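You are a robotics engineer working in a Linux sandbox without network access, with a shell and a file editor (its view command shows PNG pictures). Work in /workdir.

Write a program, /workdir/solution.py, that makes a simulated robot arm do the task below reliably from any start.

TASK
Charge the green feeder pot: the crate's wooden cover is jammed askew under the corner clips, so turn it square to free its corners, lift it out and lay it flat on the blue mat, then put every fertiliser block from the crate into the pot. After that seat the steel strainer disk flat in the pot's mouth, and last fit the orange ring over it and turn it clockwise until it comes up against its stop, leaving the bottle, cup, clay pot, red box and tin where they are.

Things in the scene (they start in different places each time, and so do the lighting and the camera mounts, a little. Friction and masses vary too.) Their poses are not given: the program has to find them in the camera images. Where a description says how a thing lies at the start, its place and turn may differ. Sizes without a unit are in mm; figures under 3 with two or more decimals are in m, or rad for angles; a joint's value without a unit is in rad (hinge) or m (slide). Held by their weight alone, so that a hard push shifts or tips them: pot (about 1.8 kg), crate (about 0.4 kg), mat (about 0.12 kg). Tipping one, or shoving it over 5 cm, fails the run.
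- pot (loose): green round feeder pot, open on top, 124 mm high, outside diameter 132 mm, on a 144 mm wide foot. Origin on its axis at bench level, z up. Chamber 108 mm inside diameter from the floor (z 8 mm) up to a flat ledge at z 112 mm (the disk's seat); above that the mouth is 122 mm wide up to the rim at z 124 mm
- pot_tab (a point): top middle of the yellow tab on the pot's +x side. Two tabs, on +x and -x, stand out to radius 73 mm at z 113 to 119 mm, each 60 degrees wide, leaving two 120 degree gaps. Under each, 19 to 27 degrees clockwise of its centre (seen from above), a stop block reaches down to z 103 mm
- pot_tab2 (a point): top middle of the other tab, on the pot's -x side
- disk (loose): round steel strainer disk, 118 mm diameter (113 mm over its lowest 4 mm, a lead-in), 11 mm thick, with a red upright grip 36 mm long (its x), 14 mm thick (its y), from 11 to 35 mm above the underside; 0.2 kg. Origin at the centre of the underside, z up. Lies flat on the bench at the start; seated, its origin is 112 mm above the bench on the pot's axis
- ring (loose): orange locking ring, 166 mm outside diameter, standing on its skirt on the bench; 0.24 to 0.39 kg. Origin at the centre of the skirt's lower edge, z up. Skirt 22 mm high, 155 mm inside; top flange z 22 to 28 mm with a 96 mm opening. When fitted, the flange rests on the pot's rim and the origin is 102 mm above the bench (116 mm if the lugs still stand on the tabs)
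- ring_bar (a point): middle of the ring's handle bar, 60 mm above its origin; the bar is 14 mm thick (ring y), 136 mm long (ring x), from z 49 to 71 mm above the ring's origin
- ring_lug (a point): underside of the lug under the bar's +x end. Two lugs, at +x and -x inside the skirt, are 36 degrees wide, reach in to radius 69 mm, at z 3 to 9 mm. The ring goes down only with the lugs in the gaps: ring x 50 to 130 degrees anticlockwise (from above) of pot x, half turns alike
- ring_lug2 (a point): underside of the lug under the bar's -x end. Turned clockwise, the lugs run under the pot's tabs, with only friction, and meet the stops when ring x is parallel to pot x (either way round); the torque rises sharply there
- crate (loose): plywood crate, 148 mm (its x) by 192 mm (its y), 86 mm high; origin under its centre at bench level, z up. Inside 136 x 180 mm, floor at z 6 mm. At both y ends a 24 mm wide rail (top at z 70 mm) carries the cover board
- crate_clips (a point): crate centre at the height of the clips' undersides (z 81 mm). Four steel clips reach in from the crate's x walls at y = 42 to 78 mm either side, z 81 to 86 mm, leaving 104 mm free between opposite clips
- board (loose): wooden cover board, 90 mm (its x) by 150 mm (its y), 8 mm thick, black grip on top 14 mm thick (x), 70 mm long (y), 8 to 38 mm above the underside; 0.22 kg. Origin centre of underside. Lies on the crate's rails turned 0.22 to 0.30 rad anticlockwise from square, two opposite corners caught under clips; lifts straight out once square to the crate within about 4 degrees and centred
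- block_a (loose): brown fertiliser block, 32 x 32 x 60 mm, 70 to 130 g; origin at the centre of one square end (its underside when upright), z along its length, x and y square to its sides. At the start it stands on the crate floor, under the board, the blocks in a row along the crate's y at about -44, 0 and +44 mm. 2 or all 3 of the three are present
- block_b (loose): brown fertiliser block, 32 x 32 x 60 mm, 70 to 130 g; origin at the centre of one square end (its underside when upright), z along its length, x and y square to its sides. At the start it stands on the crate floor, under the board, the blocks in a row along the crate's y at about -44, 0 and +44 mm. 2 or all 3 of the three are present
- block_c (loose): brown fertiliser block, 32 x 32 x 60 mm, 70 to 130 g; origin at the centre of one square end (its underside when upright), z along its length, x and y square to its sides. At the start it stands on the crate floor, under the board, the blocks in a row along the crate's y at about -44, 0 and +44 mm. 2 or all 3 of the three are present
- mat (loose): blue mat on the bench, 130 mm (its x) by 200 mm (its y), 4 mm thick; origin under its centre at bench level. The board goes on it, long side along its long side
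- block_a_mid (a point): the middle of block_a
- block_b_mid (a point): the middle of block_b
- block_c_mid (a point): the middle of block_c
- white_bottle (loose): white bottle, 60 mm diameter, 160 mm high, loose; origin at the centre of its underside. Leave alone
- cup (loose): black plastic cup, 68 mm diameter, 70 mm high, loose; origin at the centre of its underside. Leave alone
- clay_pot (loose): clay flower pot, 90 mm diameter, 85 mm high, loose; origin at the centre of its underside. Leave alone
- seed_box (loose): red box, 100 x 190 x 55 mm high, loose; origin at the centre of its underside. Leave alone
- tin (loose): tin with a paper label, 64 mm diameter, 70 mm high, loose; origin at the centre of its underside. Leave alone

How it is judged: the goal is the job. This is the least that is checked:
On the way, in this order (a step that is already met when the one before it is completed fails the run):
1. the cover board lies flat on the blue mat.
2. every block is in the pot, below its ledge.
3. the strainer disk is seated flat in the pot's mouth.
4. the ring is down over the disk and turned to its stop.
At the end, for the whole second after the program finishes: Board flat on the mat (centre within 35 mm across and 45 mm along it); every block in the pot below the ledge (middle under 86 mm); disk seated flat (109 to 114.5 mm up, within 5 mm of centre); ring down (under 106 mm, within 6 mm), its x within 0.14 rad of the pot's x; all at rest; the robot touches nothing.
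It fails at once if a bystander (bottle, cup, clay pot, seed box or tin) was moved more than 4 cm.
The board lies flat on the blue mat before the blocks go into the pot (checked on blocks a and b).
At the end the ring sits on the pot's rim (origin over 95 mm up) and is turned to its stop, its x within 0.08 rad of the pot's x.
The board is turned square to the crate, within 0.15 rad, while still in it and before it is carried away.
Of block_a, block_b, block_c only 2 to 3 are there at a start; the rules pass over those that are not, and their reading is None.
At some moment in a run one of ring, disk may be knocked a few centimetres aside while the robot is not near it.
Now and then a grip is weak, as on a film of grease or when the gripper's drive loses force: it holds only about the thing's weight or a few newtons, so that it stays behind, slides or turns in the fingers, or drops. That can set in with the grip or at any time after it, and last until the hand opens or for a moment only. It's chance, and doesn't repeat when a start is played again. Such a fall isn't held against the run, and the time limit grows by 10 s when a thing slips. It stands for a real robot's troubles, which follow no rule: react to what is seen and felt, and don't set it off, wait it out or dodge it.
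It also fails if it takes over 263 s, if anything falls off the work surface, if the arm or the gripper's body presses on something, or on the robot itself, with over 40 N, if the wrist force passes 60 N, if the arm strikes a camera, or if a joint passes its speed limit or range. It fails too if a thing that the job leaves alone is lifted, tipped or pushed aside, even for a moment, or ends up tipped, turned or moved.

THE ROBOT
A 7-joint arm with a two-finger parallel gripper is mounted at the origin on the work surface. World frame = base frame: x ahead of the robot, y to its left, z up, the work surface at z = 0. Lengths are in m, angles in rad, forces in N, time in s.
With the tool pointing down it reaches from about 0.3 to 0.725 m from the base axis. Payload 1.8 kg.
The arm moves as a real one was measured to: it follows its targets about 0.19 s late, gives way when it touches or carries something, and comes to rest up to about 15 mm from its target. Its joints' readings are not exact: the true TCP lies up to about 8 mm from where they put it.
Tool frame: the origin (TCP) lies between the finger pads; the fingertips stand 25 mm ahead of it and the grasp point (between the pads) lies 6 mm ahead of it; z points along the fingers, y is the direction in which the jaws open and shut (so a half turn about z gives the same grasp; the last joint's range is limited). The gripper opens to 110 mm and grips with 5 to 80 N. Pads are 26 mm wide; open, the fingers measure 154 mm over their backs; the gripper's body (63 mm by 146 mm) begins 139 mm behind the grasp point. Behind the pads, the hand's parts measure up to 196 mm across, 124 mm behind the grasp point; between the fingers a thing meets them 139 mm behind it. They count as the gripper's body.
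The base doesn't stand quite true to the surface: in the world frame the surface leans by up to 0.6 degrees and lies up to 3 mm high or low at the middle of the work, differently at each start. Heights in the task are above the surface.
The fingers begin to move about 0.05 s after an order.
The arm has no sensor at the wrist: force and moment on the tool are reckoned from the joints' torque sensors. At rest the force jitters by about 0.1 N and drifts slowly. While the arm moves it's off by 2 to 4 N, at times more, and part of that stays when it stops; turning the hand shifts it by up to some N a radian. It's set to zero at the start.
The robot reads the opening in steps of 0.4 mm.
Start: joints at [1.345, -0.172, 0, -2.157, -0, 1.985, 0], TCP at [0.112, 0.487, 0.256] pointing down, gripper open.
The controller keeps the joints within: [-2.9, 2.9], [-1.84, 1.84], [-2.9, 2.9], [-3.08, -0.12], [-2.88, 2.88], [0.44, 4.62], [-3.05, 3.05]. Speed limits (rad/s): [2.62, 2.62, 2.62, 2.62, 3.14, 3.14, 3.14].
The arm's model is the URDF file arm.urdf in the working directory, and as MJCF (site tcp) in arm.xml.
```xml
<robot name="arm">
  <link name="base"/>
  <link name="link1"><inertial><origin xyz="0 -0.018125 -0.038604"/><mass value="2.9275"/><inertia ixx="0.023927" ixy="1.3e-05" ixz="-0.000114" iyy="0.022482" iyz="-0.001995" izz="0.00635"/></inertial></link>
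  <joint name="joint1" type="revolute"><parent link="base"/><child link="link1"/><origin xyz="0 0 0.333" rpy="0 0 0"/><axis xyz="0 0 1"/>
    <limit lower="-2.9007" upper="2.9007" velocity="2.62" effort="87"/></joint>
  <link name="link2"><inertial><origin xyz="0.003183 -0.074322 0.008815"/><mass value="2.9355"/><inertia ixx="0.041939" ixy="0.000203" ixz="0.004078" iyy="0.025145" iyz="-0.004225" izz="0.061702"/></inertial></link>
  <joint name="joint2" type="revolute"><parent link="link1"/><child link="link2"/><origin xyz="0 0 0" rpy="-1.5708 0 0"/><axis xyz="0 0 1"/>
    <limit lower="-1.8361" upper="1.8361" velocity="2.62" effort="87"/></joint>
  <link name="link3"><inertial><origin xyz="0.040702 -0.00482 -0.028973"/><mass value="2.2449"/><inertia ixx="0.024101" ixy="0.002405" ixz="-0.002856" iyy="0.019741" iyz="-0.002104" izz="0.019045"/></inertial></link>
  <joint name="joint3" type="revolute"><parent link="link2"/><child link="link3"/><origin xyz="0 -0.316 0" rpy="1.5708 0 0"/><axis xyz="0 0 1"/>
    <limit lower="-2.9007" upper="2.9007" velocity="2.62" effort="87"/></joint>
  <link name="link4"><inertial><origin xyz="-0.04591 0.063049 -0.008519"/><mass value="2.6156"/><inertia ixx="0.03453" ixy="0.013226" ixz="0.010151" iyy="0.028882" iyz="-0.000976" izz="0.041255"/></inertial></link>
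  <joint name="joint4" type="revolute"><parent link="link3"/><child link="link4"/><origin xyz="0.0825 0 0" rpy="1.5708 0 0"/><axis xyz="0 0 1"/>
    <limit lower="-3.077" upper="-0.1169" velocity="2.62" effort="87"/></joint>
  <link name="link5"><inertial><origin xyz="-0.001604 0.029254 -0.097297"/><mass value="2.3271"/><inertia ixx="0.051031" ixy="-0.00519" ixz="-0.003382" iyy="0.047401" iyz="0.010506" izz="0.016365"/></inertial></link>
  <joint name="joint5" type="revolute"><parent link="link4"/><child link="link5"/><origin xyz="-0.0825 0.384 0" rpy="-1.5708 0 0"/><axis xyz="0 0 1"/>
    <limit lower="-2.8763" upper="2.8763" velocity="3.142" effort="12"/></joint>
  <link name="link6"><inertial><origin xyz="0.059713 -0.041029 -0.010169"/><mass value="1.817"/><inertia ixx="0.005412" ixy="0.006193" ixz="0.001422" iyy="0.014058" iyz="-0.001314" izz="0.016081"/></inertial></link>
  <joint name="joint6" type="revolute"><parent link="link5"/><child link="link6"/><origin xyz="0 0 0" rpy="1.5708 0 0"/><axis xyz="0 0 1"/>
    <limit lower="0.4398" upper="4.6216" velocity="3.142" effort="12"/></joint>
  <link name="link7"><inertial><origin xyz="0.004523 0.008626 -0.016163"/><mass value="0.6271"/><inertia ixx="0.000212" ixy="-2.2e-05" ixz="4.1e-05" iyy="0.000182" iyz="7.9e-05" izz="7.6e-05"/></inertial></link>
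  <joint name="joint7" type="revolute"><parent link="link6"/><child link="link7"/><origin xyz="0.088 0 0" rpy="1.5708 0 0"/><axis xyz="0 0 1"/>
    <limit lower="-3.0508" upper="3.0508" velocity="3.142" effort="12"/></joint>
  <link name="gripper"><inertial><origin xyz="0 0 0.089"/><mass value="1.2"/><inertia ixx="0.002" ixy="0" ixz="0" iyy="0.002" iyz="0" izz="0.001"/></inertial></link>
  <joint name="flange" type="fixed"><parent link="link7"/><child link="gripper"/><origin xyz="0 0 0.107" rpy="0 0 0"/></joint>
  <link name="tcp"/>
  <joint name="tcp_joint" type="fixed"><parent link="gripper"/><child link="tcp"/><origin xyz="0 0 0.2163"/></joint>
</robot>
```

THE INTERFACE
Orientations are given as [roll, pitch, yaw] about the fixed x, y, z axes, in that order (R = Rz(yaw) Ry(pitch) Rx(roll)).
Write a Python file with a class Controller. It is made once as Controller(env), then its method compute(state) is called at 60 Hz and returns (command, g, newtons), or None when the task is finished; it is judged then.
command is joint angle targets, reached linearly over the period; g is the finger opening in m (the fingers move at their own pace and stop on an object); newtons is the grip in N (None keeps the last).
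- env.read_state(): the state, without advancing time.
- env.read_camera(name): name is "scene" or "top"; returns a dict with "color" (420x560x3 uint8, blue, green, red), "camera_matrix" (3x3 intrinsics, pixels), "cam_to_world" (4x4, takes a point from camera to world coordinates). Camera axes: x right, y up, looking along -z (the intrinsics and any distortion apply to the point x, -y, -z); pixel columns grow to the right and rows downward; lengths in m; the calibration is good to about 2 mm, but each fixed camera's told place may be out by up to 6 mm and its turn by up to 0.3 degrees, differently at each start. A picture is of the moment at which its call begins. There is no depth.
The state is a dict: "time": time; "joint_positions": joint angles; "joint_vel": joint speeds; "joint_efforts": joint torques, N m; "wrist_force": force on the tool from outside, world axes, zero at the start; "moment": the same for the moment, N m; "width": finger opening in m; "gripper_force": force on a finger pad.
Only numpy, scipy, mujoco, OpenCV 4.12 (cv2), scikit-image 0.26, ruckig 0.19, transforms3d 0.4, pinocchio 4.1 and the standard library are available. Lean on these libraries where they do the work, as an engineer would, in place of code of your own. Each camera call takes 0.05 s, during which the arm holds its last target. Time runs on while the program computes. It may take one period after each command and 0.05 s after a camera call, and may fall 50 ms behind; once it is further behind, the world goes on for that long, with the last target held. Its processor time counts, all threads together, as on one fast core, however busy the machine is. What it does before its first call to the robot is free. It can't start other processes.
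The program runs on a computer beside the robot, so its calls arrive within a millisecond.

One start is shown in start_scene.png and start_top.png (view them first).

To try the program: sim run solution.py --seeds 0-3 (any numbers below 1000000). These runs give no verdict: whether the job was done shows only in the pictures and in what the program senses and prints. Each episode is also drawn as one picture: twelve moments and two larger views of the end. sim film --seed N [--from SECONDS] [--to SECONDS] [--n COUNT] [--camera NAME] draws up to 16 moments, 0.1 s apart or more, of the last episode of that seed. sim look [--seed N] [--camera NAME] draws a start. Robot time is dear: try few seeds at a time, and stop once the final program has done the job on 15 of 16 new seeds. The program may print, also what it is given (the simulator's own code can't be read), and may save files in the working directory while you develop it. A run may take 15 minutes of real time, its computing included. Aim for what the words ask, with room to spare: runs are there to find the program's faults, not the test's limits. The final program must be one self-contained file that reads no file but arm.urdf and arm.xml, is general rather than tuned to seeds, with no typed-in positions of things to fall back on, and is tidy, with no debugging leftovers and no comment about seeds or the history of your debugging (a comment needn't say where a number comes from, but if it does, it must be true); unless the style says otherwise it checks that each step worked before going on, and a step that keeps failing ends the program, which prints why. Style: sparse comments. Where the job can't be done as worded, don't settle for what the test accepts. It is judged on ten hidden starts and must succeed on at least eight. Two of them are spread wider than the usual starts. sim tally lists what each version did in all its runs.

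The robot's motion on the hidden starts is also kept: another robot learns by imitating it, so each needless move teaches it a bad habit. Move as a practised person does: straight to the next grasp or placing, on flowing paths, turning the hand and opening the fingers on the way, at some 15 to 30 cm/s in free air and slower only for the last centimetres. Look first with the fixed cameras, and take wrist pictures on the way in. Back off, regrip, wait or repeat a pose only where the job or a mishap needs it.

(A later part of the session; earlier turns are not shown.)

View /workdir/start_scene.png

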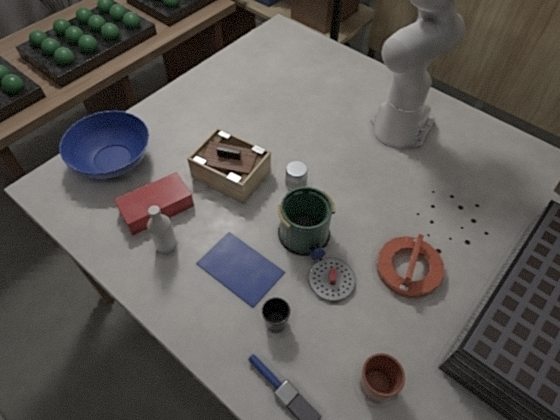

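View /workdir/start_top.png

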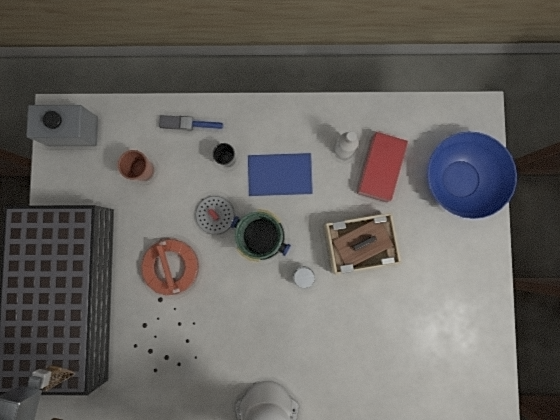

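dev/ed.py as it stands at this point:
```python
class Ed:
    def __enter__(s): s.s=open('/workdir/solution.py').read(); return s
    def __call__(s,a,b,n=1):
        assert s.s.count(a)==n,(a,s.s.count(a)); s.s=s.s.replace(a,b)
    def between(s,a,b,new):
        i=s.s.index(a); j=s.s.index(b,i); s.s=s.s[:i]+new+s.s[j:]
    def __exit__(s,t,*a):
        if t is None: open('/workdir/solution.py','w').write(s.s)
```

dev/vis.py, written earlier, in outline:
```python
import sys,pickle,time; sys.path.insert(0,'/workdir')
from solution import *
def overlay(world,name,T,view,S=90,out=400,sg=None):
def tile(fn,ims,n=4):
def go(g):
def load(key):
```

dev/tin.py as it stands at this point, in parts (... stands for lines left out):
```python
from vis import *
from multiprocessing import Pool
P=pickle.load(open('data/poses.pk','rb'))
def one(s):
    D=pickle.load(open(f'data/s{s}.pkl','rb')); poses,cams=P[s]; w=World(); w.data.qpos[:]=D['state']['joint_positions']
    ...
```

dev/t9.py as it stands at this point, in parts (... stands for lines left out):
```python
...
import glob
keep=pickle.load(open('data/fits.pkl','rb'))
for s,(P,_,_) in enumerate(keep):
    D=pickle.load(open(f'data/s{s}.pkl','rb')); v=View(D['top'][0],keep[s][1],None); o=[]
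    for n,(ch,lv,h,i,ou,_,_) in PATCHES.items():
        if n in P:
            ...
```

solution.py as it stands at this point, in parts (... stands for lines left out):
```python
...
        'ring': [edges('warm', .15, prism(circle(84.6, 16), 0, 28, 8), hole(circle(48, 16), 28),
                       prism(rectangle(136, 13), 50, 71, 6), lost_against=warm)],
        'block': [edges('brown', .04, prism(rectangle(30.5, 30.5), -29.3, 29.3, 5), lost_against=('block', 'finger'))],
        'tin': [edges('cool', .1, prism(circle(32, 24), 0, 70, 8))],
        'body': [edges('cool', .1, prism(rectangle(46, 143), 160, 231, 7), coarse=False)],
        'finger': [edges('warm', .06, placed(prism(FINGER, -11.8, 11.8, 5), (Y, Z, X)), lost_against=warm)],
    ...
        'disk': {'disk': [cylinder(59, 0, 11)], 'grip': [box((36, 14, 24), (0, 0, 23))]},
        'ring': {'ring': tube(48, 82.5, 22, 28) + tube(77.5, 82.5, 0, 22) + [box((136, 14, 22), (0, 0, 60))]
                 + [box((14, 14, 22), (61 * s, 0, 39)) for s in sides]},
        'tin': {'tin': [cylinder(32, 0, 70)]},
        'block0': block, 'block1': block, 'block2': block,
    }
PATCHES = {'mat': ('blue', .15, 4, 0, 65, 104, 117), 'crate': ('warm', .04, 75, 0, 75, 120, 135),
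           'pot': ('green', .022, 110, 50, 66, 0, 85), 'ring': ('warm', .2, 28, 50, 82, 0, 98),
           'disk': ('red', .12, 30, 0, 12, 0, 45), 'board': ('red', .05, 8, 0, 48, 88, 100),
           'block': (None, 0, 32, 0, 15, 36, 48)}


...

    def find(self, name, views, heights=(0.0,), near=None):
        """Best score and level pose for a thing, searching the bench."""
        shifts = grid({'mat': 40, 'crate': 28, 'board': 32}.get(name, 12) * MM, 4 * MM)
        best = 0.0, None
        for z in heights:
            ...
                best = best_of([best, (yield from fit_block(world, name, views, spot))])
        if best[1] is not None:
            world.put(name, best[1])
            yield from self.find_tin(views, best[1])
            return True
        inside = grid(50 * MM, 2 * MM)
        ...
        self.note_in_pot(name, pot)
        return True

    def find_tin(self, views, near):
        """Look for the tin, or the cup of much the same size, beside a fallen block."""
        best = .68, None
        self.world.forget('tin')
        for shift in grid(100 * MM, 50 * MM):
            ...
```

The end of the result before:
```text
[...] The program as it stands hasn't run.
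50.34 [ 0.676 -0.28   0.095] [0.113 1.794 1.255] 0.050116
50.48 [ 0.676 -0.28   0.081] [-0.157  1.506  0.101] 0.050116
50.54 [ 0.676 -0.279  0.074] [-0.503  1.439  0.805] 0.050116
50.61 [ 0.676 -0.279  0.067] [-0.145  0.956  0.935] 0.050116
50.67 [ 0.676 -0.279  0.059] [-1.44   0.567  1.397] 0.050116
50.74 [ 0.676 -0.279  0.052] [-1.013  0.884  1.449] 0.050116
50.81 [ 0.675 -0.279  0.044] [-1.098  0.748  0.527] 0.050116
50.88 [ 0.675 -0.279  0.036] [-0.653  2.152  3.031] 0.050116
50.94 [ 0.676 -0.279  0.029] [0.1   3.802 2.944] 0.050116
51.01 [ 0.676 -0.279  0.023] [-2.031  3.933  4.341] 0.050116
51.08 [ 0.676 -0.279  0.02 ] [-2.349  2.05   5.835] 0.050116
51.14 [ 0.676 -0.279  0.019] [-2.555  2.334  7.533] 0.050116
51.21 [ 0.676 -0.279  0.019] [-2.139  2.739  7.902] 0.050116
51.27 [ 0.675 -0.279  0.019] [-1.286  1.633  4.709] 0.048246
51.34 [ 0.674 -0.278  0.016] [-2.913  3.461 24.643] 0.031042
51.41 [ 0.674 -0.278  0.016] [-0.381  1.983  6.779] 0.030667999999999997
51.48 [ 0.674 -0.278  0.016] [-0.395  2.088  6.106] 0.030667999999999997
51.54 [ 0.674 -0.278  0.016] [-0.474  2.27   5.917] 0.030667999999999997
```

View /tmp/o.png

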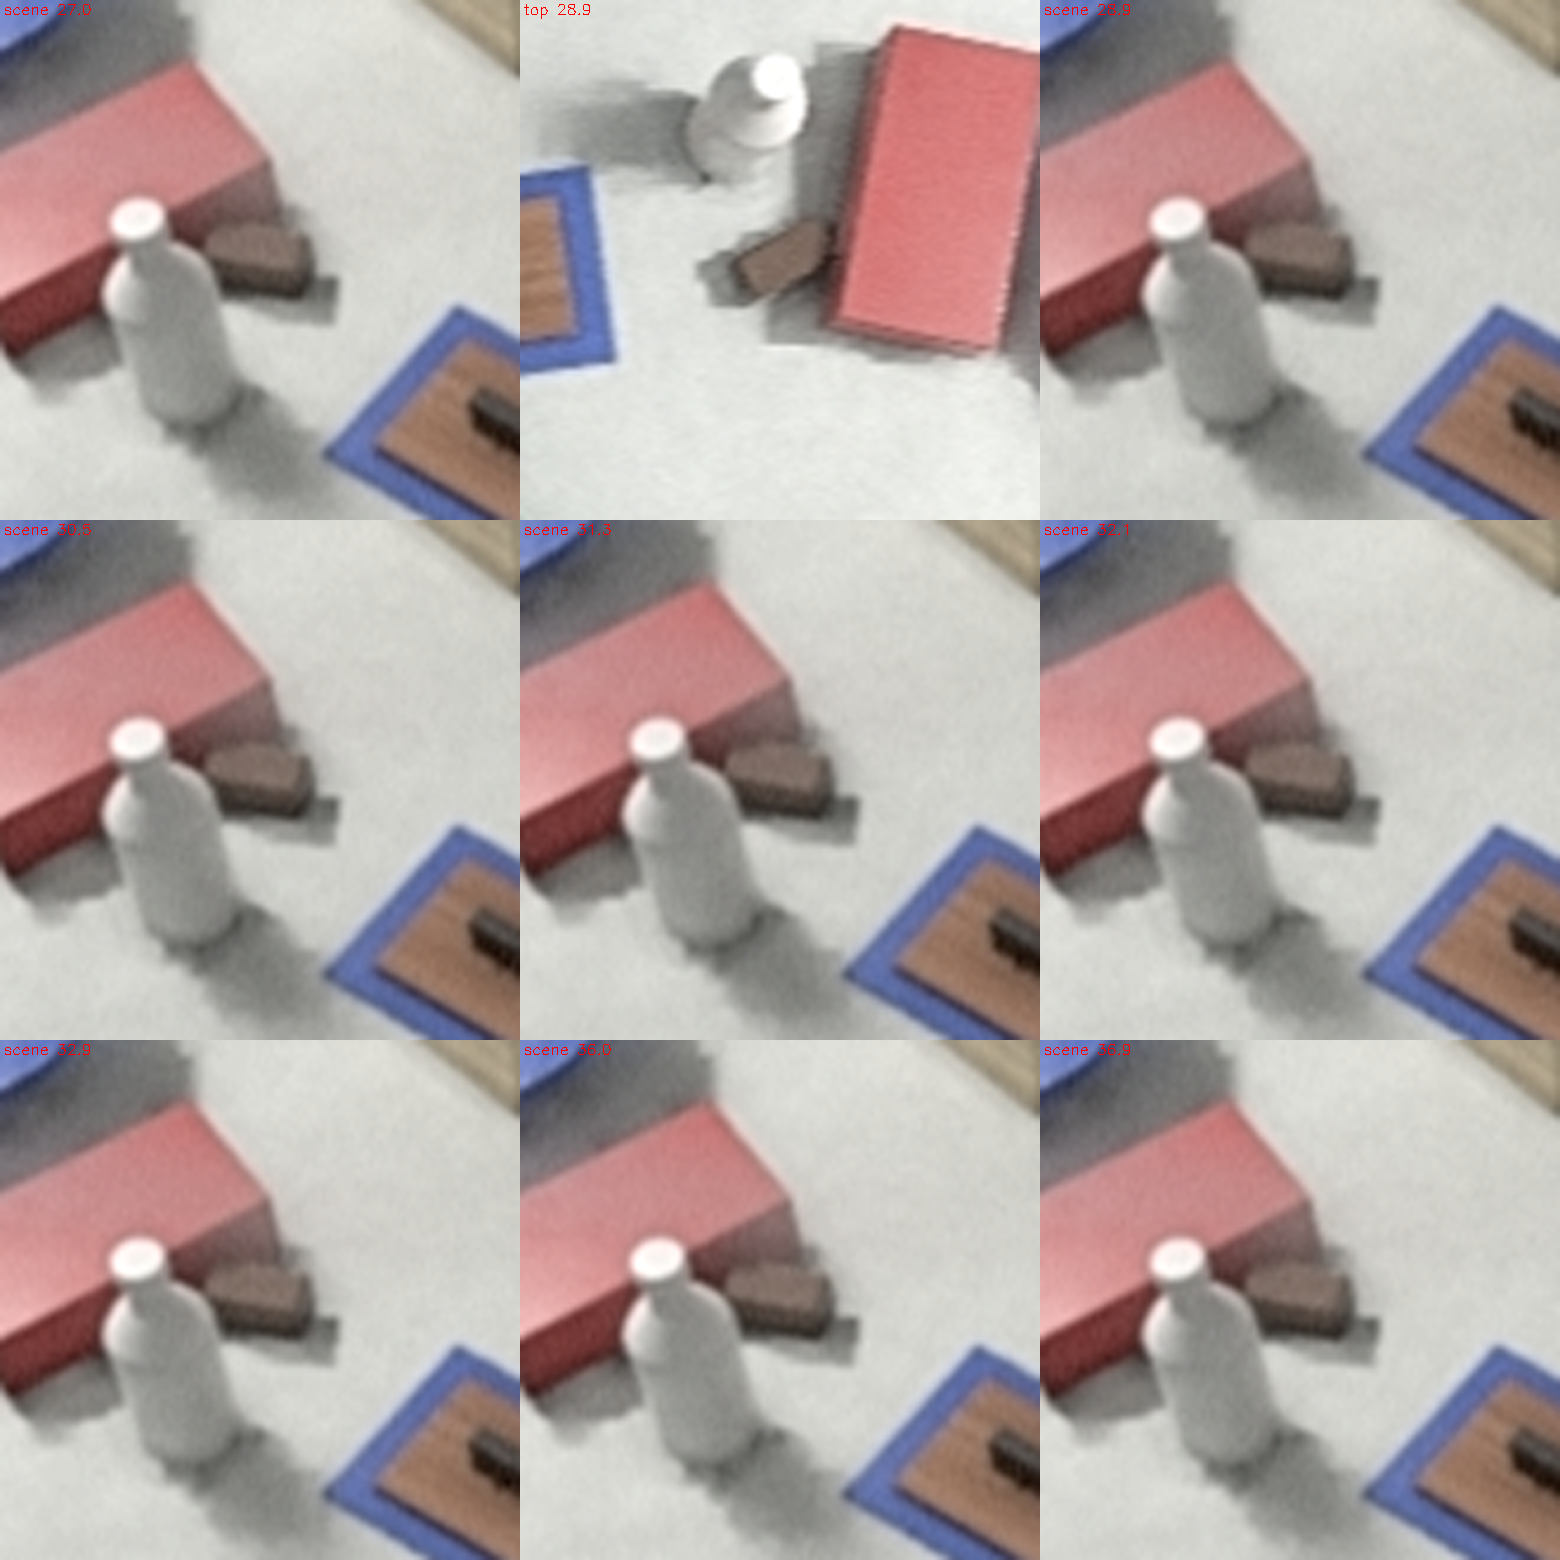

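```bash
cd /workdir && python - <<'E'
import sys; sys.path.insert(0,'dev')
from ed import Ed
with Ed() as r:
    r("        'tin': [edges(","        'box': [edges('red', .12, prism(rectangle(100, 190), 0, 55, 10))],\n        'tin': [edges(")
    r("        'tin': {'tin'","        'box': {'box': [box((100, 190, 55), (0, 0, 27.5))]},\n        'tin': {'tin'")
    r("           'block': (None, 0, 32, 0, 15, 36, 48)}","           'box': ('red', .15, 55, 0, 55, 110, 125), 'block': (None, 0, 32, 0, 15, 36, 48)}")
    r("{'mat': 40, 'crate': 28, 'board': 32}","{'mat': 40, 'box': 44, 'crate': 28, 'board': 32}")
    r("self.find_tin(views, best[1])","self.find_bystanders(views, best[1])")
    r('''    def find_tin(self, views, near):
        """Look for the tin, or the cup of much the same size, beside a fallen block."""
''','''    def find_bystanders(self, views, near):
        """Look for the red box and the tin, or the cup of much the same size, beside a fallen block."""
        score, T = yield from self.find('box', views, near=near)
        self.world.forget('box')
        if score > .55:
            self.world.put('box', T)
''')
E
cat > dev/bx.py <<'E'
from vis import *
from multiprocessing import Pool
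P=pickle.load(open('data/poses.pk','rb'))
def one(s):
    D=pickle.load(open(f'data/s{s}.pkl','rb')); poses,cams=P[s]; c=Controller(None); w=c.world; w.data.qpos[:]=D['state']['joint_positions']
    for n,T in poses.items(): w.put(n,T)
    vs=[View(D[n][0],cams[n],None) for n in('top','scene')]; sc,T=go(c.find('box',vs,near=pose(.6,-.25))); T2,sh=go(refine(w,'box',T,vs)); s2,U=go(c.find('box',vs,near=pose(.45,.1)))
    return [sc,*T[:2,3],apart(T,T2)*1000,yaw_of(T)-yaw_of(T2),sh,s2,*(U[:2,3] if U is not None else (0,0))]
print(np.array(Pool(4).map(one,range(0,24,2))))
E
python dev/bx.py; awk 'length>120{print FILENAME": "FNR": "length}' solution.py; python -m pyflakes solution.py 2>&1 | head; for n in $(grep -oE "\b[A-Z][A-Z_]{2,}\b" solution.py | sort -u); do c=$(grep -cE "\b$n\b" solution.py); [ $c -lt 2 ] && echo once $n; done; for n in $(grep -oP "def \K\w+" solution.py|sort -u); do c=$(grep -cE "\b$n\b" solution.py); [ $c -lt 2 ] && echo once $n; done; wc -l solution.py
```

```bash
cd /workdir && sed -n '/^# -* the job/,/    # ---- after a mishap/p' solution.py
```

```bash
cd /workdir && sed -n '/    # ---- after a mishap/,$p' solution.py
```

```text
[[ 0.86   0.83  -0.416  3.568 -0.019  0.892  0.359  0.634  0.244]
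 [ 0.779  0.838 -0.316  1.676  0.05   0.874  0.321  0.498  0.356]
 [ 0.812  0.83  -0.432  2.528 -0.046  0.89   0.361  0.398  0.392]
 [ 0.78   0.678 -0.356  3.673 -0.053  0.93   0.342  0.338  0.284]
 [ 0.763  0.662 -0.384  3.279 -0.019  0.781  0.342  0.574  0.24 ]
 [ 0.83   0.838 -0.424  4.219  0.008  0.897  0.334  0.398  0.304]
 [ 0.736  0.714 -0.38   3.901  0.055  0.833  0.388  0.558  0.264]
 [ 0.745  0.798 -0.388  3.839 -0.009  0.889  0.318  0.462  0.292]
 [ 0.727  0.846 -0.392  3.363 -0.029  0.854  0.387  0.442  0.308]
 [ 0.756  0.726 -0.392  3.142 -0.04   0.841  0.348  0.382  0.364]
 [ 0.717  0.722 -0.36   2.494 -0.051  0.734  0.371  0.542  0.3  ]
 [ 0.831  0.702 -0.392  2.492  0.004  0.86   0.369  0.37   0.332]]
solution.py: 1184: 126
solution.py: 1234: 125
solution.py: 1239: 122
solution.py: 1461: 122
once BORDER_CONSTANT
once BORDER_REPLICATE
once FLOOR
once LUT
once compute
1752 solution.py
```

```text
# ---------------------------------------------------------------- the job

FAST, BRISK, CAREFUL, CREEP = .27, .22, .11, .028
TRANSIT = 180 * MM
MAT_TOP, FLOOR, RAILS, RING_DOWN, SEAT, RIM = np.array([4, 6, 70, 102, 112, 124]) * MM
RING_ENTRY = np.radians(70)
LEAN = np.radians(22)
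TRIANGLE = np.radians([30, 150, 270])
LOOSE_ON_BLOCK = 37 * MM
WRIST_RANGE = 2.7
TRIES = 6


@dataclass
class Hold:
    """How a thing is gripped: the hand's frame in the thing's, jaw widths, grip force and the thing's weight."""
    frame: np.ndarray
    thickness: float
    opening: float
    force: float
    weight: float


HOLDS = {'board': Hold(pose(z=16 * MM, yaw=np.pi / 2), 14 * MM, 42 * MM, 50, 2.2),
         'disk': Hold(pose(z=17 * MM), 14 * MM, 36 * MM, 50, 2.0),
         'ring': Hold(pose(z=53 * MM), 14 * MM, 40 * MM, 60, 3.1),
         'block': Hold(pose(z=20 * MM), 32 * MM, 50 * MM, 40, 1.0)}


class Controller:
    def __init__(self, env):
        self.env, self.world, self.kin = env, World(), Kinematics()
        self.poses = self.world.poses
        self.arm = self.eye = self.state = None
        self.cameras = {}
        self.opening, self.force, self.ahead = 110 * MM, 30, 0.0
        self.loads = deque([np.zeros(6)] * 30, maxlen=30)
        self.guarded = True
        self.slots, self.empty_slot, self.strays, self.filled = {}, None, [], []
        self.steps = self.job()

    def compute(self, state):
        self.state, began = state, time.process_time()
        self.loads.append(np.r_[state['wrist_force'], state['moment']])
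        try:
            while next(self.steps) == BUSY and (self.arm is None or time.process_time() - began < .008):
                pass
        except StopIteration:
            return None
        except Failure as failure:
            print('Stopped:', failure)
            return None
        ahead, self.ahead = self.ahead, 0.0
        return self.arm.command(self.env.read_state(), self.eye.errors, ahead), self.opening, self.force

    def job(self):
        yield from self.survey()
        yield from self.attempt('board', self.move_cover)
        yield from self.move_blocks()
        yield from self.attempt('disk', self.seat_disk)
        yield from self.attempt('ring', self.lock_ring)
        yield from self.settle()
        print('Done: cover on the mat,', len(self.filled), 'blocks in the pot, disk seated, ring at its stop')

    def attempt(self, name, step):
        """Run a step until it works, finding the thing again after each mishap."""
        for tries in range(TRIES):
            try:
                return (yield from step(name))
            except Mishap as mishap:
                print('Trying again:', mishap)
                reason = mishap
            self.guarded = False
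            yield from self.recover(name, thorough=tries > 1)
            self.guarded = True
        raise Failure(f'{TRIES} tries failed, the last because {reason}')

    # ---- waiting, feeling and moving

    def until(self, done):
        while not done():
            yield
            held = self.eye.held
            if held and self.weak():
                self.eye.loosen(.03)
            if not self.guarded:
                continue
            if held and not self.gripping(held):
                raise Mishap(f'the {kind_of(held)} slipped out of the fingers')
            if held and self.weak() and self.unmoved():
                raise Mishap(f'the grip on the {kind_of(held)} has gone weak')
            force = min(np.linalg.norm(self.loads[-k][:3]) for k in (1, 2, 3))
            if np.linalg.norm(self.arm.miss[:3]) > 14 * MM or force > 16:
                raise Mishap('something is in the way of the hand')

    def wait(self, seconds):
        end = self.arm.time + seconds
        yield from self.until(lambda: self.arm.time >= end)

    def nearly(self, stroke, seconds):
        yield from self.until(lambda: self.arm.time >= stroke.end - seconds)

    def settle(self):
        yield from self.until(lambda: self.arm.idle)
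        end = self.arm.time + .5
        yield from self.until(lambda: np.linalg.norm(self.arm.miss[:2]) < 1.5 * MM or self.arm.time > end)

    def gripping(self, name):
        return -7 * MM < self.state['width'] - HOLDS[kind_of(name)].thickness < 4 * MM

    def weak(self):
        return self.state['gripper_force'] < .8 * self.force

    def unmoved(self):
        """Whether the held thing is still about where it was gripped."""
        return np.linalg.norm((self.frame(self.eye.held) - self.poses[self.eye.held])[:3, 3]) < 15 * MM

    def pressure(self):
        """Change in the force and moment on the hand over the last half second."""
        loads = np.array(self.loads)
        return loads[-4:].mean(0) - np.median(loads[:18], 0)

    def frame(self, name='body'):
        return self.eye.frames(self.state)[name][0]

    def hand_for(self, T):
        return T @ np.linalg.inv(self.eye.in_hand)

    def effort(self, *poses, onward=0.0):
        """Turning needed to pass through some hand poses; more if one, or turning on by `onward`, strains the arm."""
        total, last = 0.0, self.arm.goal
        for H in poses:
            target, wrist = coordinates(H), transform(H, Z * .348)
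            twist = target[3] - azimuth(H)
            span = np.hypot(np.linalg.norm(wrist[:2]) - .088, wrist[2] - .333 + np.array([0, TRANSIT]))
            strained = max(abs(twist), abs(twist + onward)) > WRIST_RANGE or span.min() < .235 or span.max() > .7
            total, last = total + np.abs(target - last)[3:].sum() + 10 * strained, target
        return total

    def aim(self, H, speed=FAST):
        """Steer the hand to the place and attitude of pose H, leaving its height alone."""
        x, y, _, yaw, pitch, roll = coordinates(H)
        yaw = np.clip(yaw, azimuth(H) - 2.95, azimuth(H) + 2.95)
        return self.arm.move(speed, x=x, y=y, yaw=yaw, pitch=pitch, roll=roll)

    def rise(self, height=TRANSIT):
        self.arm.move(FAST if height > self.arm.goal[2] else CREEP, z=height)

    def cross(self, H):
        """Set off towards pose H as the rising hand nears its travelling height."""
        yield from self.until(lambda: self.arm.planned()[2] >= self.arm.goal[2] - 45 * MM)
        return self.aim(H)

    def relax(self):
        """Ease the plan to where the hand has come to be."""
        x, y, z, yaw = coordinates(self.frame())[:4]
        self.arm.move(FAST, x=x, y=y, z=z, yaw=yaw)

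    def feel_down(self, force):
        """Let the planned descent run until the hand meets something; tells whether it did."""
        yield from self.until(lambda: self.pressure()[2] > force or self.arm.idle)
        touched = not self.arm.idle
        if touched:
            self.arm.brake()
            self.arm.gains = Arm.YIELDING
            yield from self.wait(.15)
        return touched

    # ---- looking

    def look(self, *cameras):
        views = []
        for name in cameras:
            if self.arm:
                self.ahead = .025
                yield
            state, shot = self.env.read_state(), self.env.read_camera(name)
            views.append(View(shot, self.cameras.get(name, shot['cam_to_world']), state))
        if self.eye:
            self.eye.stage(views[-1].state)
        return views

    def glance(self):
        """A picture on the way that corrects where the hand and its load are."""
        views = yield from self.look('scene')
        yield from self.eye.see(views[0], ['finger0', 'finger1', 'body'])
        if self.eye.held:
            yield from self.eye.see_held(views[0])
        self.eye.stage(views[0].state)
        return views

    def find(self, name, views, heights=(0.0,), near=None):
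        """Best score and level pose for a thing, searching the bench."""
        shifts = grid({'mat': 40, 'box': 44, 'crate': 28, 'board': 32}.get(name, 12) * MM, 4 * MM)
        best = 0.0, None
        for z in heights:
            for place in patches(self.world, views[0], name, 4, z, near):
                found = yield from search(self.world, name, spun(pose(*place, z)), views, shifts)
                best = best_of([best, found])
                if best[0] > .62:
                    return best
        return best

    def place_on_bench(self, name, views):
        score, T = yield from self.find(name, views)
        if score < .45:
            raise Failure(f'the {name} is nowhere to be seen')
        T, _ = yield from refine(self.world, name, T, views)
        self.world.put(name, T)

    def confirm(self, name, views, T=None):
        """Whether a thing lies about at pose T, by default where it was; None if it is hidden. Notes any shift."""
        T = self.poses[name] if T is None else T
        if count_marks(sight(self.world, name, T, views, fine=True)) < 35:
            self.world.put(name, T)
            return None
        seen, share = yield from refine(self.world, name, T, views)
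        good = share > (.45 if name == 'pot' else .6) and apart(seen, T) < 12 * MM
        self.world.put(name, seen if good and np.abs(difference(seen, T)[[0, 1, 5]] / (2 * MM, 2 * MM, .08)).max() > 1 else T)
        return bool(good)

    def survey(self):
        world = self.world
        world.data.qpos[:] = self.state['joint_positions']
        top, scene = views = yield from self.look('top', 'scene')
        names = ['pot', 'mat', 'ring', 'disk']
        for name in names:
            yield from self.place_on_bench(name, [top])
        shifts = grid(24 * MM, 3 * MM)
        scores = sum(shift_scores(sight(world, n, self.poses[n], [scene]), self.poses[n], shifts) for n in names)
        told, offset = scene.T, -shifts[scores.argmax()]
        scene.T = pose(*offset) @ told
        yield from self.place_on_bench('crate', views)
        scene.T = told
        base = adjust_cameras(world, views, [*names, 'crate'], offset)
        self.cameras = {'top': top.T, 'scene': scene.T}
        jammed = spun(self.poses['crate'] @ pose(z=RAILS, yaw=.26), .08, .04)
        _, T = yield from search(world, 'board', jammed, views, grid(8 * MM, 2 * MM))
        T, share = yield from refine(world, 'board', T, views)
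        if share < .45:
            raise Failure('the cover board is not to be seen in the crate')
        world.put('board', T)
        self.eye = HandEye(self.kin, world, base)
        self.arm = Arm(self.kin, self.env.read_state(), self.eye.errors)
        yield

    def scan_crate(self, views):
        """Weigh up which slots hold a block, and where; at most one of the three is empty."""
        for view in views:
            self.eye.stage(view.state)
            for name, slot in self.slots.items():
                slot.add(self.world, name, view)
                yield BUSY
            palest = min(self.slots, key=lambda name: self.slots[name].hue, default=None)
            if palest:
                self.empty_slot = palest if self.slots[palest].hue < BLOCK_HUE / 2 else None
            for name, slot in self.slots.items():
                self.world.put(name, slot.pose)
            if self.empty_slot:
                self.world.forget(self.empty_slot)

    # ---- picking and placing

    def grasp(self, name):
        """The easiest way to grip a thing where it lies."""
        T, hold = self.poses[name], HOLDS[kind_of(name)]
        if kind_of(name) != 'block':
            onward = -1.5 if name == 'ring' and T[2, 3] > RAILS else 0.0
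            return min((T @ hold.frame @ pose(yaw=turn) for turn in (0, np.pi)), key=lambda H: self.effort(H, onward=onward))
        if tilt_of(T) < np.pi / 4:
            options = [(6 * (lean == 0), pose(*T[:3, 3] + hold.frame[:3, 3], yaw_of(T) + k * np.pi / 2, lean))
                       for k in range(4) for lean in (-LEAN, 0, LEAN)]
        else:
            options = [(abs(along) / .01, pose(*T[:3, 3] + Z * 5 * MM, np.arctan2(T[1, 2], T[0, 2]) + turn) @ pose(along))
                       for turn in (0, np.pi) for along in (-.012, 0, .012)]
        options = [(awkward, H @ pose(z=-10 * MM)) for awkward, H in options]
        options = [(-awkward - self.places_in_pot(np.linalg.solve(H, T), H)[0][0] / 2, H) for awkward, H in options]
        best = -np.inf, None
        for merit, H in sorted(options, key=lambda option: -option[0]):
            if merit > best[0]:
                best = best_of([best, (merit + 2 * (self.leeway(name, H, hold.opening) / MM - 5), H)])
        return best[1]

    def leeway(self, name, H, opening, enough=5 * MM):
        """Least gap between the hand and other things as it comes down to pose H."""
        return min(self.world.clearance(hand_parts(pose(z=up) @ H, opening), name, enough) for up in (0, .025, .05))

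    def pick(self, name, recheck=None):
        """Grip a thing. recheck(views) updates its pose on the way and tells if it is still there."""
        H = self.grasp(name)
        there = (np.abs(difference(H, pose(*self.arm.goal))) < np.repeat([4 * MM, .1], 3)).all()
        if not there and not (yield from self.approach(name, H, recheck)):
            return False
        self.arm.gains, self.opening, self.force = Arm.YIELDING, 0.0, HOLDS[kind_of(name)].force
        yield from self.wait(.3)
        if not self.gripping(name):
            raise Mishap(f'the fingers missed the {kind_of(name)}')
        self.eye.take(self.state, name, self.poses[name], (3 if kind_of(name) == 'block' else .7) * MM)
        return True

    def approach(self, name, H, recheck):
        nearby = apart(H, pose(*self.arm.goal)) < 30 * MM
        self.rise(max(H[2, 3] + 40 * MM, self.arm.goal[2] if nearby else TRANSIT))
        across = yield from self.cross(H)
        self.opening, self.force = HOLDS[kind_of(name)].opening, 30
        for lead in (2.6, 1.8):
            if across.end - self.arm.time > lead:
                yield from self.nearly(across, lead)
                yield from self.glance()
        yield from self.nearly(across, 1.0)
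        views = yield from self.glance()
        if recheck:
            if not (yield from recheck(views)):
                return False
            H = self.grasp(name)
            if np.linalg.norm(difference(H, pose(*self.arm.goal))[[0, 1, 5]] * (1, 1, .05)) > MM:
                across = max(across, self.aim(H), key=lambda stroke: stroke.end)
        yield from self.nearly(across, .42)
        down = self.arm.move(CAREFUL if name in self.strays else BRISK, z=H[2, 3] + 12 * MM)
        yield from self.nearly(down, .7)
        views = yield from self.glance()
        if name in ('disk', 'ring') and (yield from self.knocked(name, views)):
            raise Mishap(f'the {name} is not where it was')
        yield from self.nearly(down, .3)
        self.arm.move(.05, z=H[2, 3])
        if not (yield from self.feel_down(6)):
            yield from self.settle()
        elif self.frame()[2, 3] > H[2, 3] + 7 * MM:
            raise Mishap(f'the fingers came down on something at the {kind_of(name)}')
        return True

    def lift(self):
        """Raise the held thing until its underside is at travelling height."""
        kind = kind_of(self.eye.held)
        self.arm.gains, self.arm.load = Arm.FIRM, HOLDS[kind].weight
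        self.rise(TRANSIT + (40 * MM if kind == 'block' else HOLDS[kind].frame[2, 3]))

    def bring(self, T, above):
        """Carry the held thing to a height `above` pose T, where it is still under way when this returns."""
        across = yield from self.cross(self.hand_for(T))
        yield from self.nearly(across, .85)
        yield from self.glance()
        self.aim(self.hand_for(T))
        yield from self.nearly(across, .4)
        down = self.arm.move(BRISK, z=self.hand_for(T)[2, 3] + above)
        yield from self.nearly(down, .33)

    def set_down(self, T):
        """Lower the held thing on to pose T; returns how far above that it was stopped, None if it met nothing."""
        self.arm.gains = Arm.FIRM
        self.arm.move(CREEP, z=self.hand_for(T)[2, 3] - 7 * MM)
        yield from self.glance()
        self.aim(self.hand_for(T))
        if not (yield from self.feel_down(3.5)):
            return None
        high = self.frame(self.eye.held)[2, 3] - T[2, 3]
        if abs(high) < 3.5 * MM:
            self.eye.rest(self.state, T)
        return high

    def insert(self, T):
        """Set the held thing down in a close fit; if it catches, back off and feel for the opening."""
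        name, toward = self.eye.held, unit((self.cameras['scene'][:3, 3] - T[:3, 3]) * (1, 1, 0))
        for shift in (0 * X, 0 * X, toward, -toward, np.cross(Z, toward), np.cross(toward, Z)):
            high = yield from self.set_down(pose(*shift * 3 * MM) @ T)
            if high is None or high < 3.5 * MM:
                return
            views = yield from self.glance()
            seen, share = yield from refine(self.world, name, T, views)
            if share > .58 and apart(seen, T) < 3 * MM:
                return
            print(f'The {name} caught {high / MM:.0f} mm above its seat')
            self.arm.gains = Arm.FIRM
            yield from self.nearly(self.arm.move(.06, z=self.frame()[2, 3] + 16 * MM), .1)
            yield from self.confirm('pot', views)
            T = pose(*(self.poses['pot'] - T)[:2, 3]) @ T
        raise Mishap(f'the {name} does not go down')

    def release(self, opening=None):
        name = self.eye.held
        self.world.put(name, self.frame(name))
        self.relax()
        self.eye.held, self.arm.load = None, 0.0
        self.opening, self.force = opening or HOLDS[kind_of(name)].opening, 15
        yield from self.wait(.22)
        self.arm.gains = Arm.FIRM

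    def leave(self, name, T, height=TRANSIT):
        """Let go, rise, and check on the way that the thing lies at pose T."""
        yield from self.release()
        self.rise(height)
        yield from self.wait(.2)
        views = yield from self.look('scene')
        if (yield from self.confirm(name, views, T)) is False:
            raise Mishap(f'the {name} does not lie where it was put')
        return views

    # ---- after a mishap
```

```text
    # ---- after a mishap

    def recover(self, name, thorough):
        """Stop; unless the thing is still held, open the hand and find it, nearby first."""
        self.arm.brake()
        self.arm.gains = Arm.YIELDING
        yield from self.until(lambda: self.arm.idle)
        yield from self.wait(.1)
        self.relax()
        if self.eye.held and self.gripping(name):
            if self.weak() and self.unmoved():
                self.arm.gains, self.arm.load = Arm.FIRM, 0.0
                self.arm.move(.06, z=self.arm.goal[2] + (self.poses[name] - self.frame(name))[2, 3])
                yield from self.settle()
                yield from self.release(HOLDS[kind_of(name)].thickness + 6 * MM)
            else:
                yield from self.settle()
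            return
        kind, pot, was = kind_of(name), self.poses['pot'], self.poses[name]
        last = self.frame(name) if self.eye.held else was
        self.eye.held, self.arm.load = None, 0.0
        into_pot = kind == 'block' and apart(last, pot) < 36 * MM and last[2, 3] < RIM + 40 * MM
        self.opening, self.force = LOOSE_ON_BLOCK if into_pot else HOLDS[kind].opening, 15
        yield from self.wait(.25)
        self.arm.gains = Arm.FIRM
        if into_pot:
            self.note_in_pot(name, last)
            return
        self.arm.move(BRISK, z=max(self.arm.goal[2], was[2, 3] + HOLDS[kind].frame[2, 3] + 40 * MM))
        yield from self.until(lambda: self.arm.idle)
        if thorough or not (yield from self.find_nearby(name, was, last)):
            yield from self.hunt(name, last)
        if name in self.poses and kind == 'block' and name not in self.strays:
            self.slots.pop(name, None)
            self.strays.append(name)

    def find_nearby(self, name, was, last):
        """Look where the thing lay before, in its seat if it was over that, and on the open bench."""
        views = yield from self.glance()
        for seat, owner, height in (('disk', 'pot', SEAT), ('ring', 'pot', RING_DOWN), ('board', 'mat', MAT_TOP)):
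            T = pose(*self.poses[owner][:2, 3], height, yaw_of(last))
            if name == seat and apart(last, T) < 15 * MM and (yield from self.find_about(name, views, T, 3 * MM)):
                return True
        if (yield from self.find_about(name, views, was, 6 * MM)):
            return kind_of(name) != 'block' or block_cover(self.world, name, self.poses[name], views) > .75
        return name in ('disk', 'ring') and (yield from self.find_on_bench(name, views))

    def find_about(self, name, views, guess, reach, least=.7):
        _, T = yield from search(self.world, name, spun(guess, .3, .075), views, grid(reach, 3 * MM))
        T, share = yield from refine(self.world, name, T, views)
        found = share > least and apart(T, guess) < 1.6 * reach
        self.world.put(name, T if found else self.poses[name])
        return found

    def find_on_bench(self, name, views):
        score, T = yield from self.find(name, views)
        if score > .55:
            T, share = yield from refine(self.world, name, T, views)
            if share > .72:
                self.world.put(name, T)
                return True
        self.world.stage(name, self.poses[name])
        return False

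    def hunt(self, name, last):
        """Draw the arm aside and search for a thing that has fallen or been knocked away."""
        self.rise(TRANSIT + 40 * MM)
        side = 1 if azimuth(last) < .25 else -1
        for turn in (.75 * side, -.75 * side):
            angle = azimuth(last) + turn
            wrist = np.clip(self.arm.goal[3] - azimuth(pose(*self.arm.goal)), -2, 2)
            yield from self.cross(pose(*polar(.4, angle), 0, angle + wrist))
            yield from self.settle()
            views = yield from self.look('top', 'scene')
            self.world.forget(name)
            for other in ('crate', 'pot', 'mat'):
                if (yield from self.confirm(other, views)) is False:
                    yield from self.find_about(other, views, self.poses[other], 45 * MM, .6)
            for slot in self.slots.values():
                slot.follow(self.poses['crate'])
            finder = self.find_fallen_block if kind_of(name) == 'block' else self.find_fallen
            if (yield from finder(name, views, last)):
                return
            if name in self.slots and not self.empty_slot:
                del self.slots[name]
                return
        raise Failure(f'the {kind_of(name)} was lost and cannot be found in a pose that can be gripped')

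    def find_fallen(self, name, views, last):
        """Find the board, disk or ring at whatever height and slant it has come to rest."""
        world, top = self.world, views[0]
        _, T = yield from self.find(name, [top], (0.0, RAILS + 10 * MM, RIM), last)
        if T is None:
            return False
        ray = (top.eye - T[:3, 3]) / (top.eye - T[:3, 3])[2]
        column = [pose(*ray * (z - T[2, 3])) @ T for z in np.arange(0, .14, .014)]
        _, T = yield from search(world, name, column, views, grid(8 * MM, 4 * MM, X, Y, Z))
        for reach in (.45, .15):
            _, T = yield from search(world, name, turned(T, grid(reach, reach / 3)), views, grid(9 * MM, 3 * MM, X, Y, Z))
            _, T = yield from search(world, name, spun(T, reach * 2, reach / 4), views, grid(4 * MM, 2 * MM, X, Y, Z))
        for _ in range(2):
            T, share = yield from refine(world, name, T, views, FREE)
        if share < .55 or tilt_of(T) > .7:
            return False
        if tilt_of(T) < .04:
            level = min((0, MAT_TOP, RAILS, RING_DOWN, SEAT, RIM), key=lambda z: abs(z - T[2, 3]))
            T = pose(*T[:2, 3], level if abs(level - T[2, 3]) < 2.5 * MM else T[2, 3], yaw_of(T))
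        world.put(name, T)
        return True

    def find_fallen_block(self, name, views, last):
        """Find a block standing or lying on the bench, in the crate or in the pot."""
        world, top, pot, best = self.world, views[0], self.poses['pot'], (.22, None)
        for place in patches(world, top, 'block', 8, near=last):
            if apart(pose(*place), pot) > 60 * MM:
                spot = np.r_[place, 0]
                spot[2] = max(-world.rays(spot + Z * 15 * MM, spot[None])[1][0], 0.0)
                best = best_of([best, (yield from fit_block(world, name, views, spot))])
        if best[1] is not None:
            world.put(name, best[1])
            yield from self.find_bystanders(views, best[1])
            return True
        inside = grid(50 * MM, 2 * MM)
        inside = inside[np.linalg.norm(inside, axis=1) < 50 * MM] + pot[:3, 3] + Z * 50 * MM
        area = (top.sample('red', top.project(inside)[0]) > .012).sum() * (2 * MM) ** 2
        if name in self.slots or area < (len(self.filled) + .6) * (32 * MM) ** 2:
            return False
        self.note_in_pot(name, pot)
        return True

    def find_bystanders(self, views, near):
        """Look for the red box and the tin, or the cup of much the same size, beside a fallen block."""
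        score, T = yield from self.find('box', views, near=near)
        self.world.forget('box')
        if score > .55:
            self.world.put('box', T)
        best = .68, None
        self.world.forget('tin')
        for shift in grid(100 * MM, 50 * MM):
            trial = pose(*near[:2, 3] + shift[:2])
            score, T = yield from search(self.world, 'tin', [trial], views, grid(26 * MM, 2 * MM), fine=True)
            if score > best[0] and self.world.clearance({'tin': T}, 'tin') > -3 * MM:
                best = score, T
        self.world.forget('tin')
        if best[1] is not None:
            self.world.put('tin', best[1])

    def plan_drag(self, name):
        """Where to press shut fingers on a hemmed-in block, and a short pull that gives it room to be gripped."""
        T, opening = self.poses[name], HOLDS['block'].opening
        top = T[:3, 3] + Z * (16 if tilt_of(T) > np.pi / 4 else 30) * MM
        presses = [pose(*top + T[:3, 2] * (1, 1, 0) * along, azimuth(T) + turn)
                   for along in (0, -.018, .018) for turn in (0, .8, -.8, 1.57)]
        presses = [H for H in presses if self.leeway(name, H, 0) > MM]
        grip, pulls = self.grasp(name), []
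        grip[:2, 3] = T[:2, 3]
        for pull in grid(72 * MM, 12 * MM):
            yield BUSY
            if self.world.clearance({name: pose(*pull + Z * 6 * MM) @ T}, name) > 2 * MM:
                room = self.leeway(name, pose(*pull) @ grip, opening, 12 * MM)
                pulls += [(room - .05 * np.linalg.norm(pull), pull)] if room > 3 * MM else []
        for (_, pull), H in product(sorted(pulls, key=lambda option: -option[0]), presses):
            yield BUSY
            if all(self.leeway(name, pose(*pull * k / 5) @ H, 0) > MM for k in range(1, 6)):
                return H, pull
        raise Failure('a fallen block lies where the fingers cannot get at it')

    def drag_clear(self, name):
        H, pull = yield from self.plan_drag(name)
        self.rise(max(TRANSIT, self.arm.goal[2]))
        across = yield from self.cross(H)
        self.opening, self.force = 0.0, 20
        yield from self.nearly(across, .8)
        yield from self.glance()
        yield from self.nearly(across, .3)
        yield from self.nearly(self.arm.move(CAREFUL, z=H[2, 3] + 10 * MM), .25)
        self.arm.move(CREEP, z=H[2, 3] - 8 * MM)
        if (yield from self.feel_down(3.5)) and self.frame()[2, 3] < H[2, 3] + 6 * MM:
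            self.arm.gains = Arm.SLIDING
            self.arm.move(CREEP, z=self.frame()[2, 3] - 6 * MM)
            self.aim(pose(*pull) @ H, .06)
            yield from self.until(lambda: self.arm.idle)
            self.world.put(name, pose(*pull) @ self.poses[name])
        self.arm.gains = Arm.FIRM
        self.rise()
        yield from self.until(lambda: self.arm.idle)

    # ---- the steps

    def move_cover(self, name):
        crate, mat = self.poses['crate'], self.poses['mat']
        if not self.eye.held:
            off = np.linalg.solve(mat, self.poses[name])
            if (np.abs(off[:3, 3] - Z * MAT_TOP) < (.02, .025, .002)).all() and abs(nearest(yaw_of(off), 0)) < .15:
                return
            yield from self.pick(name)
        board = self.frame(name)
        if apart(board, crate) < 30 * MM and board[2, 3] < RAILS + 11 * MM:
            yield from self.free_cover(name)
        self.lift()
        T = min((pose(*mat[:2, 3], MAT_TOP, yaw_of(mat) + turn) for turn in (0, np.pi)),
                key=lambda T: self.effort(self.hand_for(T)))
        yield from self.bring(T, 14 * MM)
        yield from self.set_down(T)
        yield from self.leave(name, T)

    def free_cover(self, name):
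        """Turn the cover square and centre it, then ease it up between the clips."""
        self.arm.gains = Arm.SLIDING
        for tries in range(4):
            if tries:
                views = yield from self.glance()
                yield from self.confirm('crate', views)
            crate, board = self.poses['crate'], self.frame(name)
            square = pose(*crate[:2, 3], RAILS, nearest(yaw_of(crate), yaw_of(board)))
            off = np.linalg.solve(square, board)
            if tries and abs(off[0, 3]) + .075 * abs(yaw_of(off)) < 4.5 * MM and abs(off[1, 3]) < 8 * MM:
                break
            self.aim(self.hand_for(square), .1)
            self.arm.move(CREEP, z=self.hand_for(square)[2, 3])
            yield from self.settle()
        else:
            raise Mishap('the cover does not come square')
        self.arm.gains, self.arm.load = Arm.FIRM, HOLDS[name].weight
        unloaded, up = np.median(self.loads, 0)[2], self.arm.move(.05, z=self.frame()[2, 3] + 22 * MM)
        yield from self.until(lambda: self.arm.time > up.end - .25 or self.arm.miss[2] > 9 * MM)
        if self.arm.miss[2] > 9 * MM and self.loads[-1][2] < min(unloaded, 0) - 5:
            raise Mishap('the cover is caught under a clip')

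    def move_blocks(self):
        slots = [Slot(self.poses['crate'], y * MM) for y in (-44, 0, 44)]
        for k, slot in enumerate(sorted(slots, key=lambda slot: -apart(slot.centre, self.cameras['scene']))):
            self.slots[f'block{k}'] = slot
            self.world.put(f'block{k}', slot.centre)
        yield from self.scan_crate((yield from self.look('top', 'scene')))
        while self.next_block():
            yield from self.attempt(self.next_block(), self.move_block)
        if len(self.filled) < 2:
            raise Failure('fewer than two blocks were found')

    def next_block(self):
        """Standing blocks go first, so that a lying one comes to rest on them and not under them."""
        names = self.strays + [name for name in self.slots if name != self.empty_slot]
        return min(names, key=lambda name: tilt_of(self.poses[name]) > np.pi / 4, default=None)

    def note_in_pot(self, name, T):
        self.strays.remove(name)
        self.filled.append(T)
        self.world.forget(name)

    def move_block(self, name):
        """Blocks stand in a triangle in the pot; the hand leans inwards so that the fingers clear the ledge."""
        def recheck(views):
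            yield from self.scan_crate(views)
            return name in self.poses

        if not self.eye.held:
            if name != self.next_block():
                return
            if name in self.strays and self.leeway(name, self.grasp(name), HOLDS['block'].opening) < 2 * MM:
                yield from self.drag_clear(name)
                raise Mishap('the block was hemmed in and had to be dragged clear')
            if not (yield from self.pick(name, recheck)):
                return
            if self.slots.pop(name, None):
                self.strays.append(name)
        self.lift()
        if self.slots:
            yield from self.until(lambda: self.arm.planned()[2] > TRANSIT - 40 * MM)
            yield from self.scan_crate((yield from self.look('scene')))
        for _, T in self.places_in_pot(self.eye.in_hand):
            yield from self.bring(T, RIM + 35 * MM - T[2, 3])
            down = self.arm.move(CAREFUL, z=self.hand_for(T)[2, 3] + 8 * MM)
            self.aim(self.hand_for(T))
            yield from self.until(lambda: self.pressure()[2] > 5 or self.arm.time > down.end - .2)
            self.arm.move(CREEP, z=self.hand_for(T)[2, 3])
            yield from self.feel_down(4.5)
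            if self.frame(name)[2, 3] < max(80 * MM, T[2, 3] + 10 * MM):
                yield from self.release(LOOSE_ON_BLOCK)
                self.note_in_pot(name, T)
                self.rise()
                if self.slots:
                    yield from self.scan_crate((yield from self.look('top', 'scene')))
                return
            self.lift()
        raise Mishap('there is no room for the block in the pot')

    def places_in_pot(self, grip, *via):
        """Efforts and poses for letting go of a block that is at `grip` in the hand, the emptiest and easiest first."""
        pot, lying = self.poses['pot'], tilt_of(grip) > np.pi / 4
        pitch = nearest(-np.arctan2(grip[0, 2], grip[2, 2]), 0, np.pi / 2)
        radius, height = (18, 88) if lying else (28, np.interp(abs(pitch), (0, LEAN), (82, 52)))
        options = []
        for angle in azimuth(pot) + TRIANGLE:
            for turn in (0, np.pi) if lying else (np.pi * (pitch > 0),):
                T = pose(yaw=angle + turn, pitch=pitch) @ grip
                T[:3, 3] = *(pot[:2, 3] + polar(radius * MM, angle)), height * MM
                taken = any(apart(T, other) < 20 * MM for other in self.filled)
                options.append((self.effort(*via, T @ np.linalg.inv(grip)) + 20 * taken, T))
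        return sorted(options, key=lambda option: option[0])[:3]

    def knocked(self, name, views):
        was = self.poses[name]
        if was[2, 3] > MM or tilt_of(was) > 0.01:
            return False
        return (yield from self.confirm(name, views)) is False or apart(self.poses[name], was) > 5 * MM

    def fetch(self, name):
        """Pick up the disk or the ring, which may have been knocked aside since it was last seen."""
        def recheck(views):
            if (yield from self.knocked(name, views)) and (yield from self.find_on_bench(name, views)):
                print(f'The {name} has been moved')
            if self.poses['ring'][2, 3] < RAILS:
                yield from self.confirm('pot', views)
            return True

        yield from recheck((yield from self.look('scene')))
        yield from self.pick(name, recheck)

    def disk_seated(self, views=None):
        """Whether the disk lies flat on the ledge; if it is cocked, its pose is noted."""
        T, pot = self.poses['disk'], self.poses['pot']
        if apart(T, pot) > 5 * MM or abs(T[2, 3] - SEAT) > 3 * MM or tilt_of(T) > .04:
            return False
        views, T = views or (yield from self.look('scene')), pose(*pot[:2, 3], SEAT, yaw_of(T))
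        for _ in range(2):
            T, share = yield from refine(self.world, 'disk', T, views, IN_SEAT)
        cocked = share > .7 and (tilt_of(T) > .04 or T[2, 3] > SEAT + 3 * MM)
        self.world.put('disk', T if cocked else self.poses['disk'])
        return not cocked

    def seat_disk(self, name):
        if not self.eye.held:
            if (yield from self.disk_seated()):
                return
            yield from self.fetch(name)
        self.lift()
        pot = self.poses['pot']
        T = min((pose(*pot[:2, 3], SEAT, yaw_of(self.frame(name)) + turn) for turn in (0, -.8, .8)),
                key=lambda T: self.effort(self.hand_for(T)))
        yield from self.bring(T, RIM - SEAT + 20 * MM)
        yield from self.insert(T)
        views = yield from self.leave(name, pose(*self.poses['pot'][:2, 3], SEAT, yaw_of(T)))
        if not (yield from self.disk_seated(views)):
            raise Mishap('the disk is not seated')

    def lock_ring(self, name):
        if not self.eye.held:
            yield from self.fetch(name)
        if not self.ring_down(self.frame(name)):
            self.lift()
            pot = self.poses['pot']
            T = min((pose(*pot[:2, 3], RING_DOWN, yaw_of(pot) + RING_ENTRY + turn) for turn in (0, np.pi)),
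                    key=lambda T: self.effort(self.hand_for(T), onward=-RING_ENTRY - .2))
            yield from self.bring(T, RIM - RING_DOWN + 18 * MM)
            yield from self.insert(T)
        home = yield from self.turn_ring(name)
        T = pose(*self.frame(name)[:2, 3], RING_DOWN, yaw_of(self.frame(name)))
        views = yield from self.leave(name, T, self.arm.goal[2] + 70 * MM)
        T, _ = yield from refine(self.world, name, T, views)
        if not (home and self.ring_down(T) and self.left_to_turn(T) < .15):
            raise Mishap('the ring is not down and at its stop')

    def ring_down(self, ring):
        return apart(ring, self.poses['pot']) < 7 * MM and abs(ring[2, 3] - RING_DOWN) < 7 * MM

    def left_to_turn(self, ring):
        return nearest(yaw_of(ring) - yaw_of(self.poses['pot']), 1.0)

    def turn_ring(self, name):
        """Turn clockwise, quickly at first, then slowly until the wrist is held back; tells if the stop was reached."""
        def left():
            return self.left_to_turn(self.frame(name))

        self.arm.gains, self.arm.load = Arm.YIELDING, 0.0
        self.arm.move(CREEP, z=min(self.arm.goal[2], self.frame()[2, 3] - 3 * MM))
        stop = coordinates(self.frame())[3] - left()
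        if left() > .25:
            yield from self.nearly(self.arm.move(.2, yaw=stop + .15), .25)
        self.arm.move(.04, yaw=min(stop, self.arm.goal[3]) - .12)
        yield from self.until(lambda: left() < .05 or self.arm.idle)
        free = self.arm.miss[5]
        yield from self.until(lambda: (self.arm.miss[5] < free - .004 and left() < .015) or self.arm.idle)
        felt = not self.arm.idle
        self.arm.brake()
        yield from self.wait(.12)
        if not felt:
            views = yield from self.look('scene')
            self.world.put('pot', (yield from turned_pot(self.world, views[0])))
        return left() < .06
```

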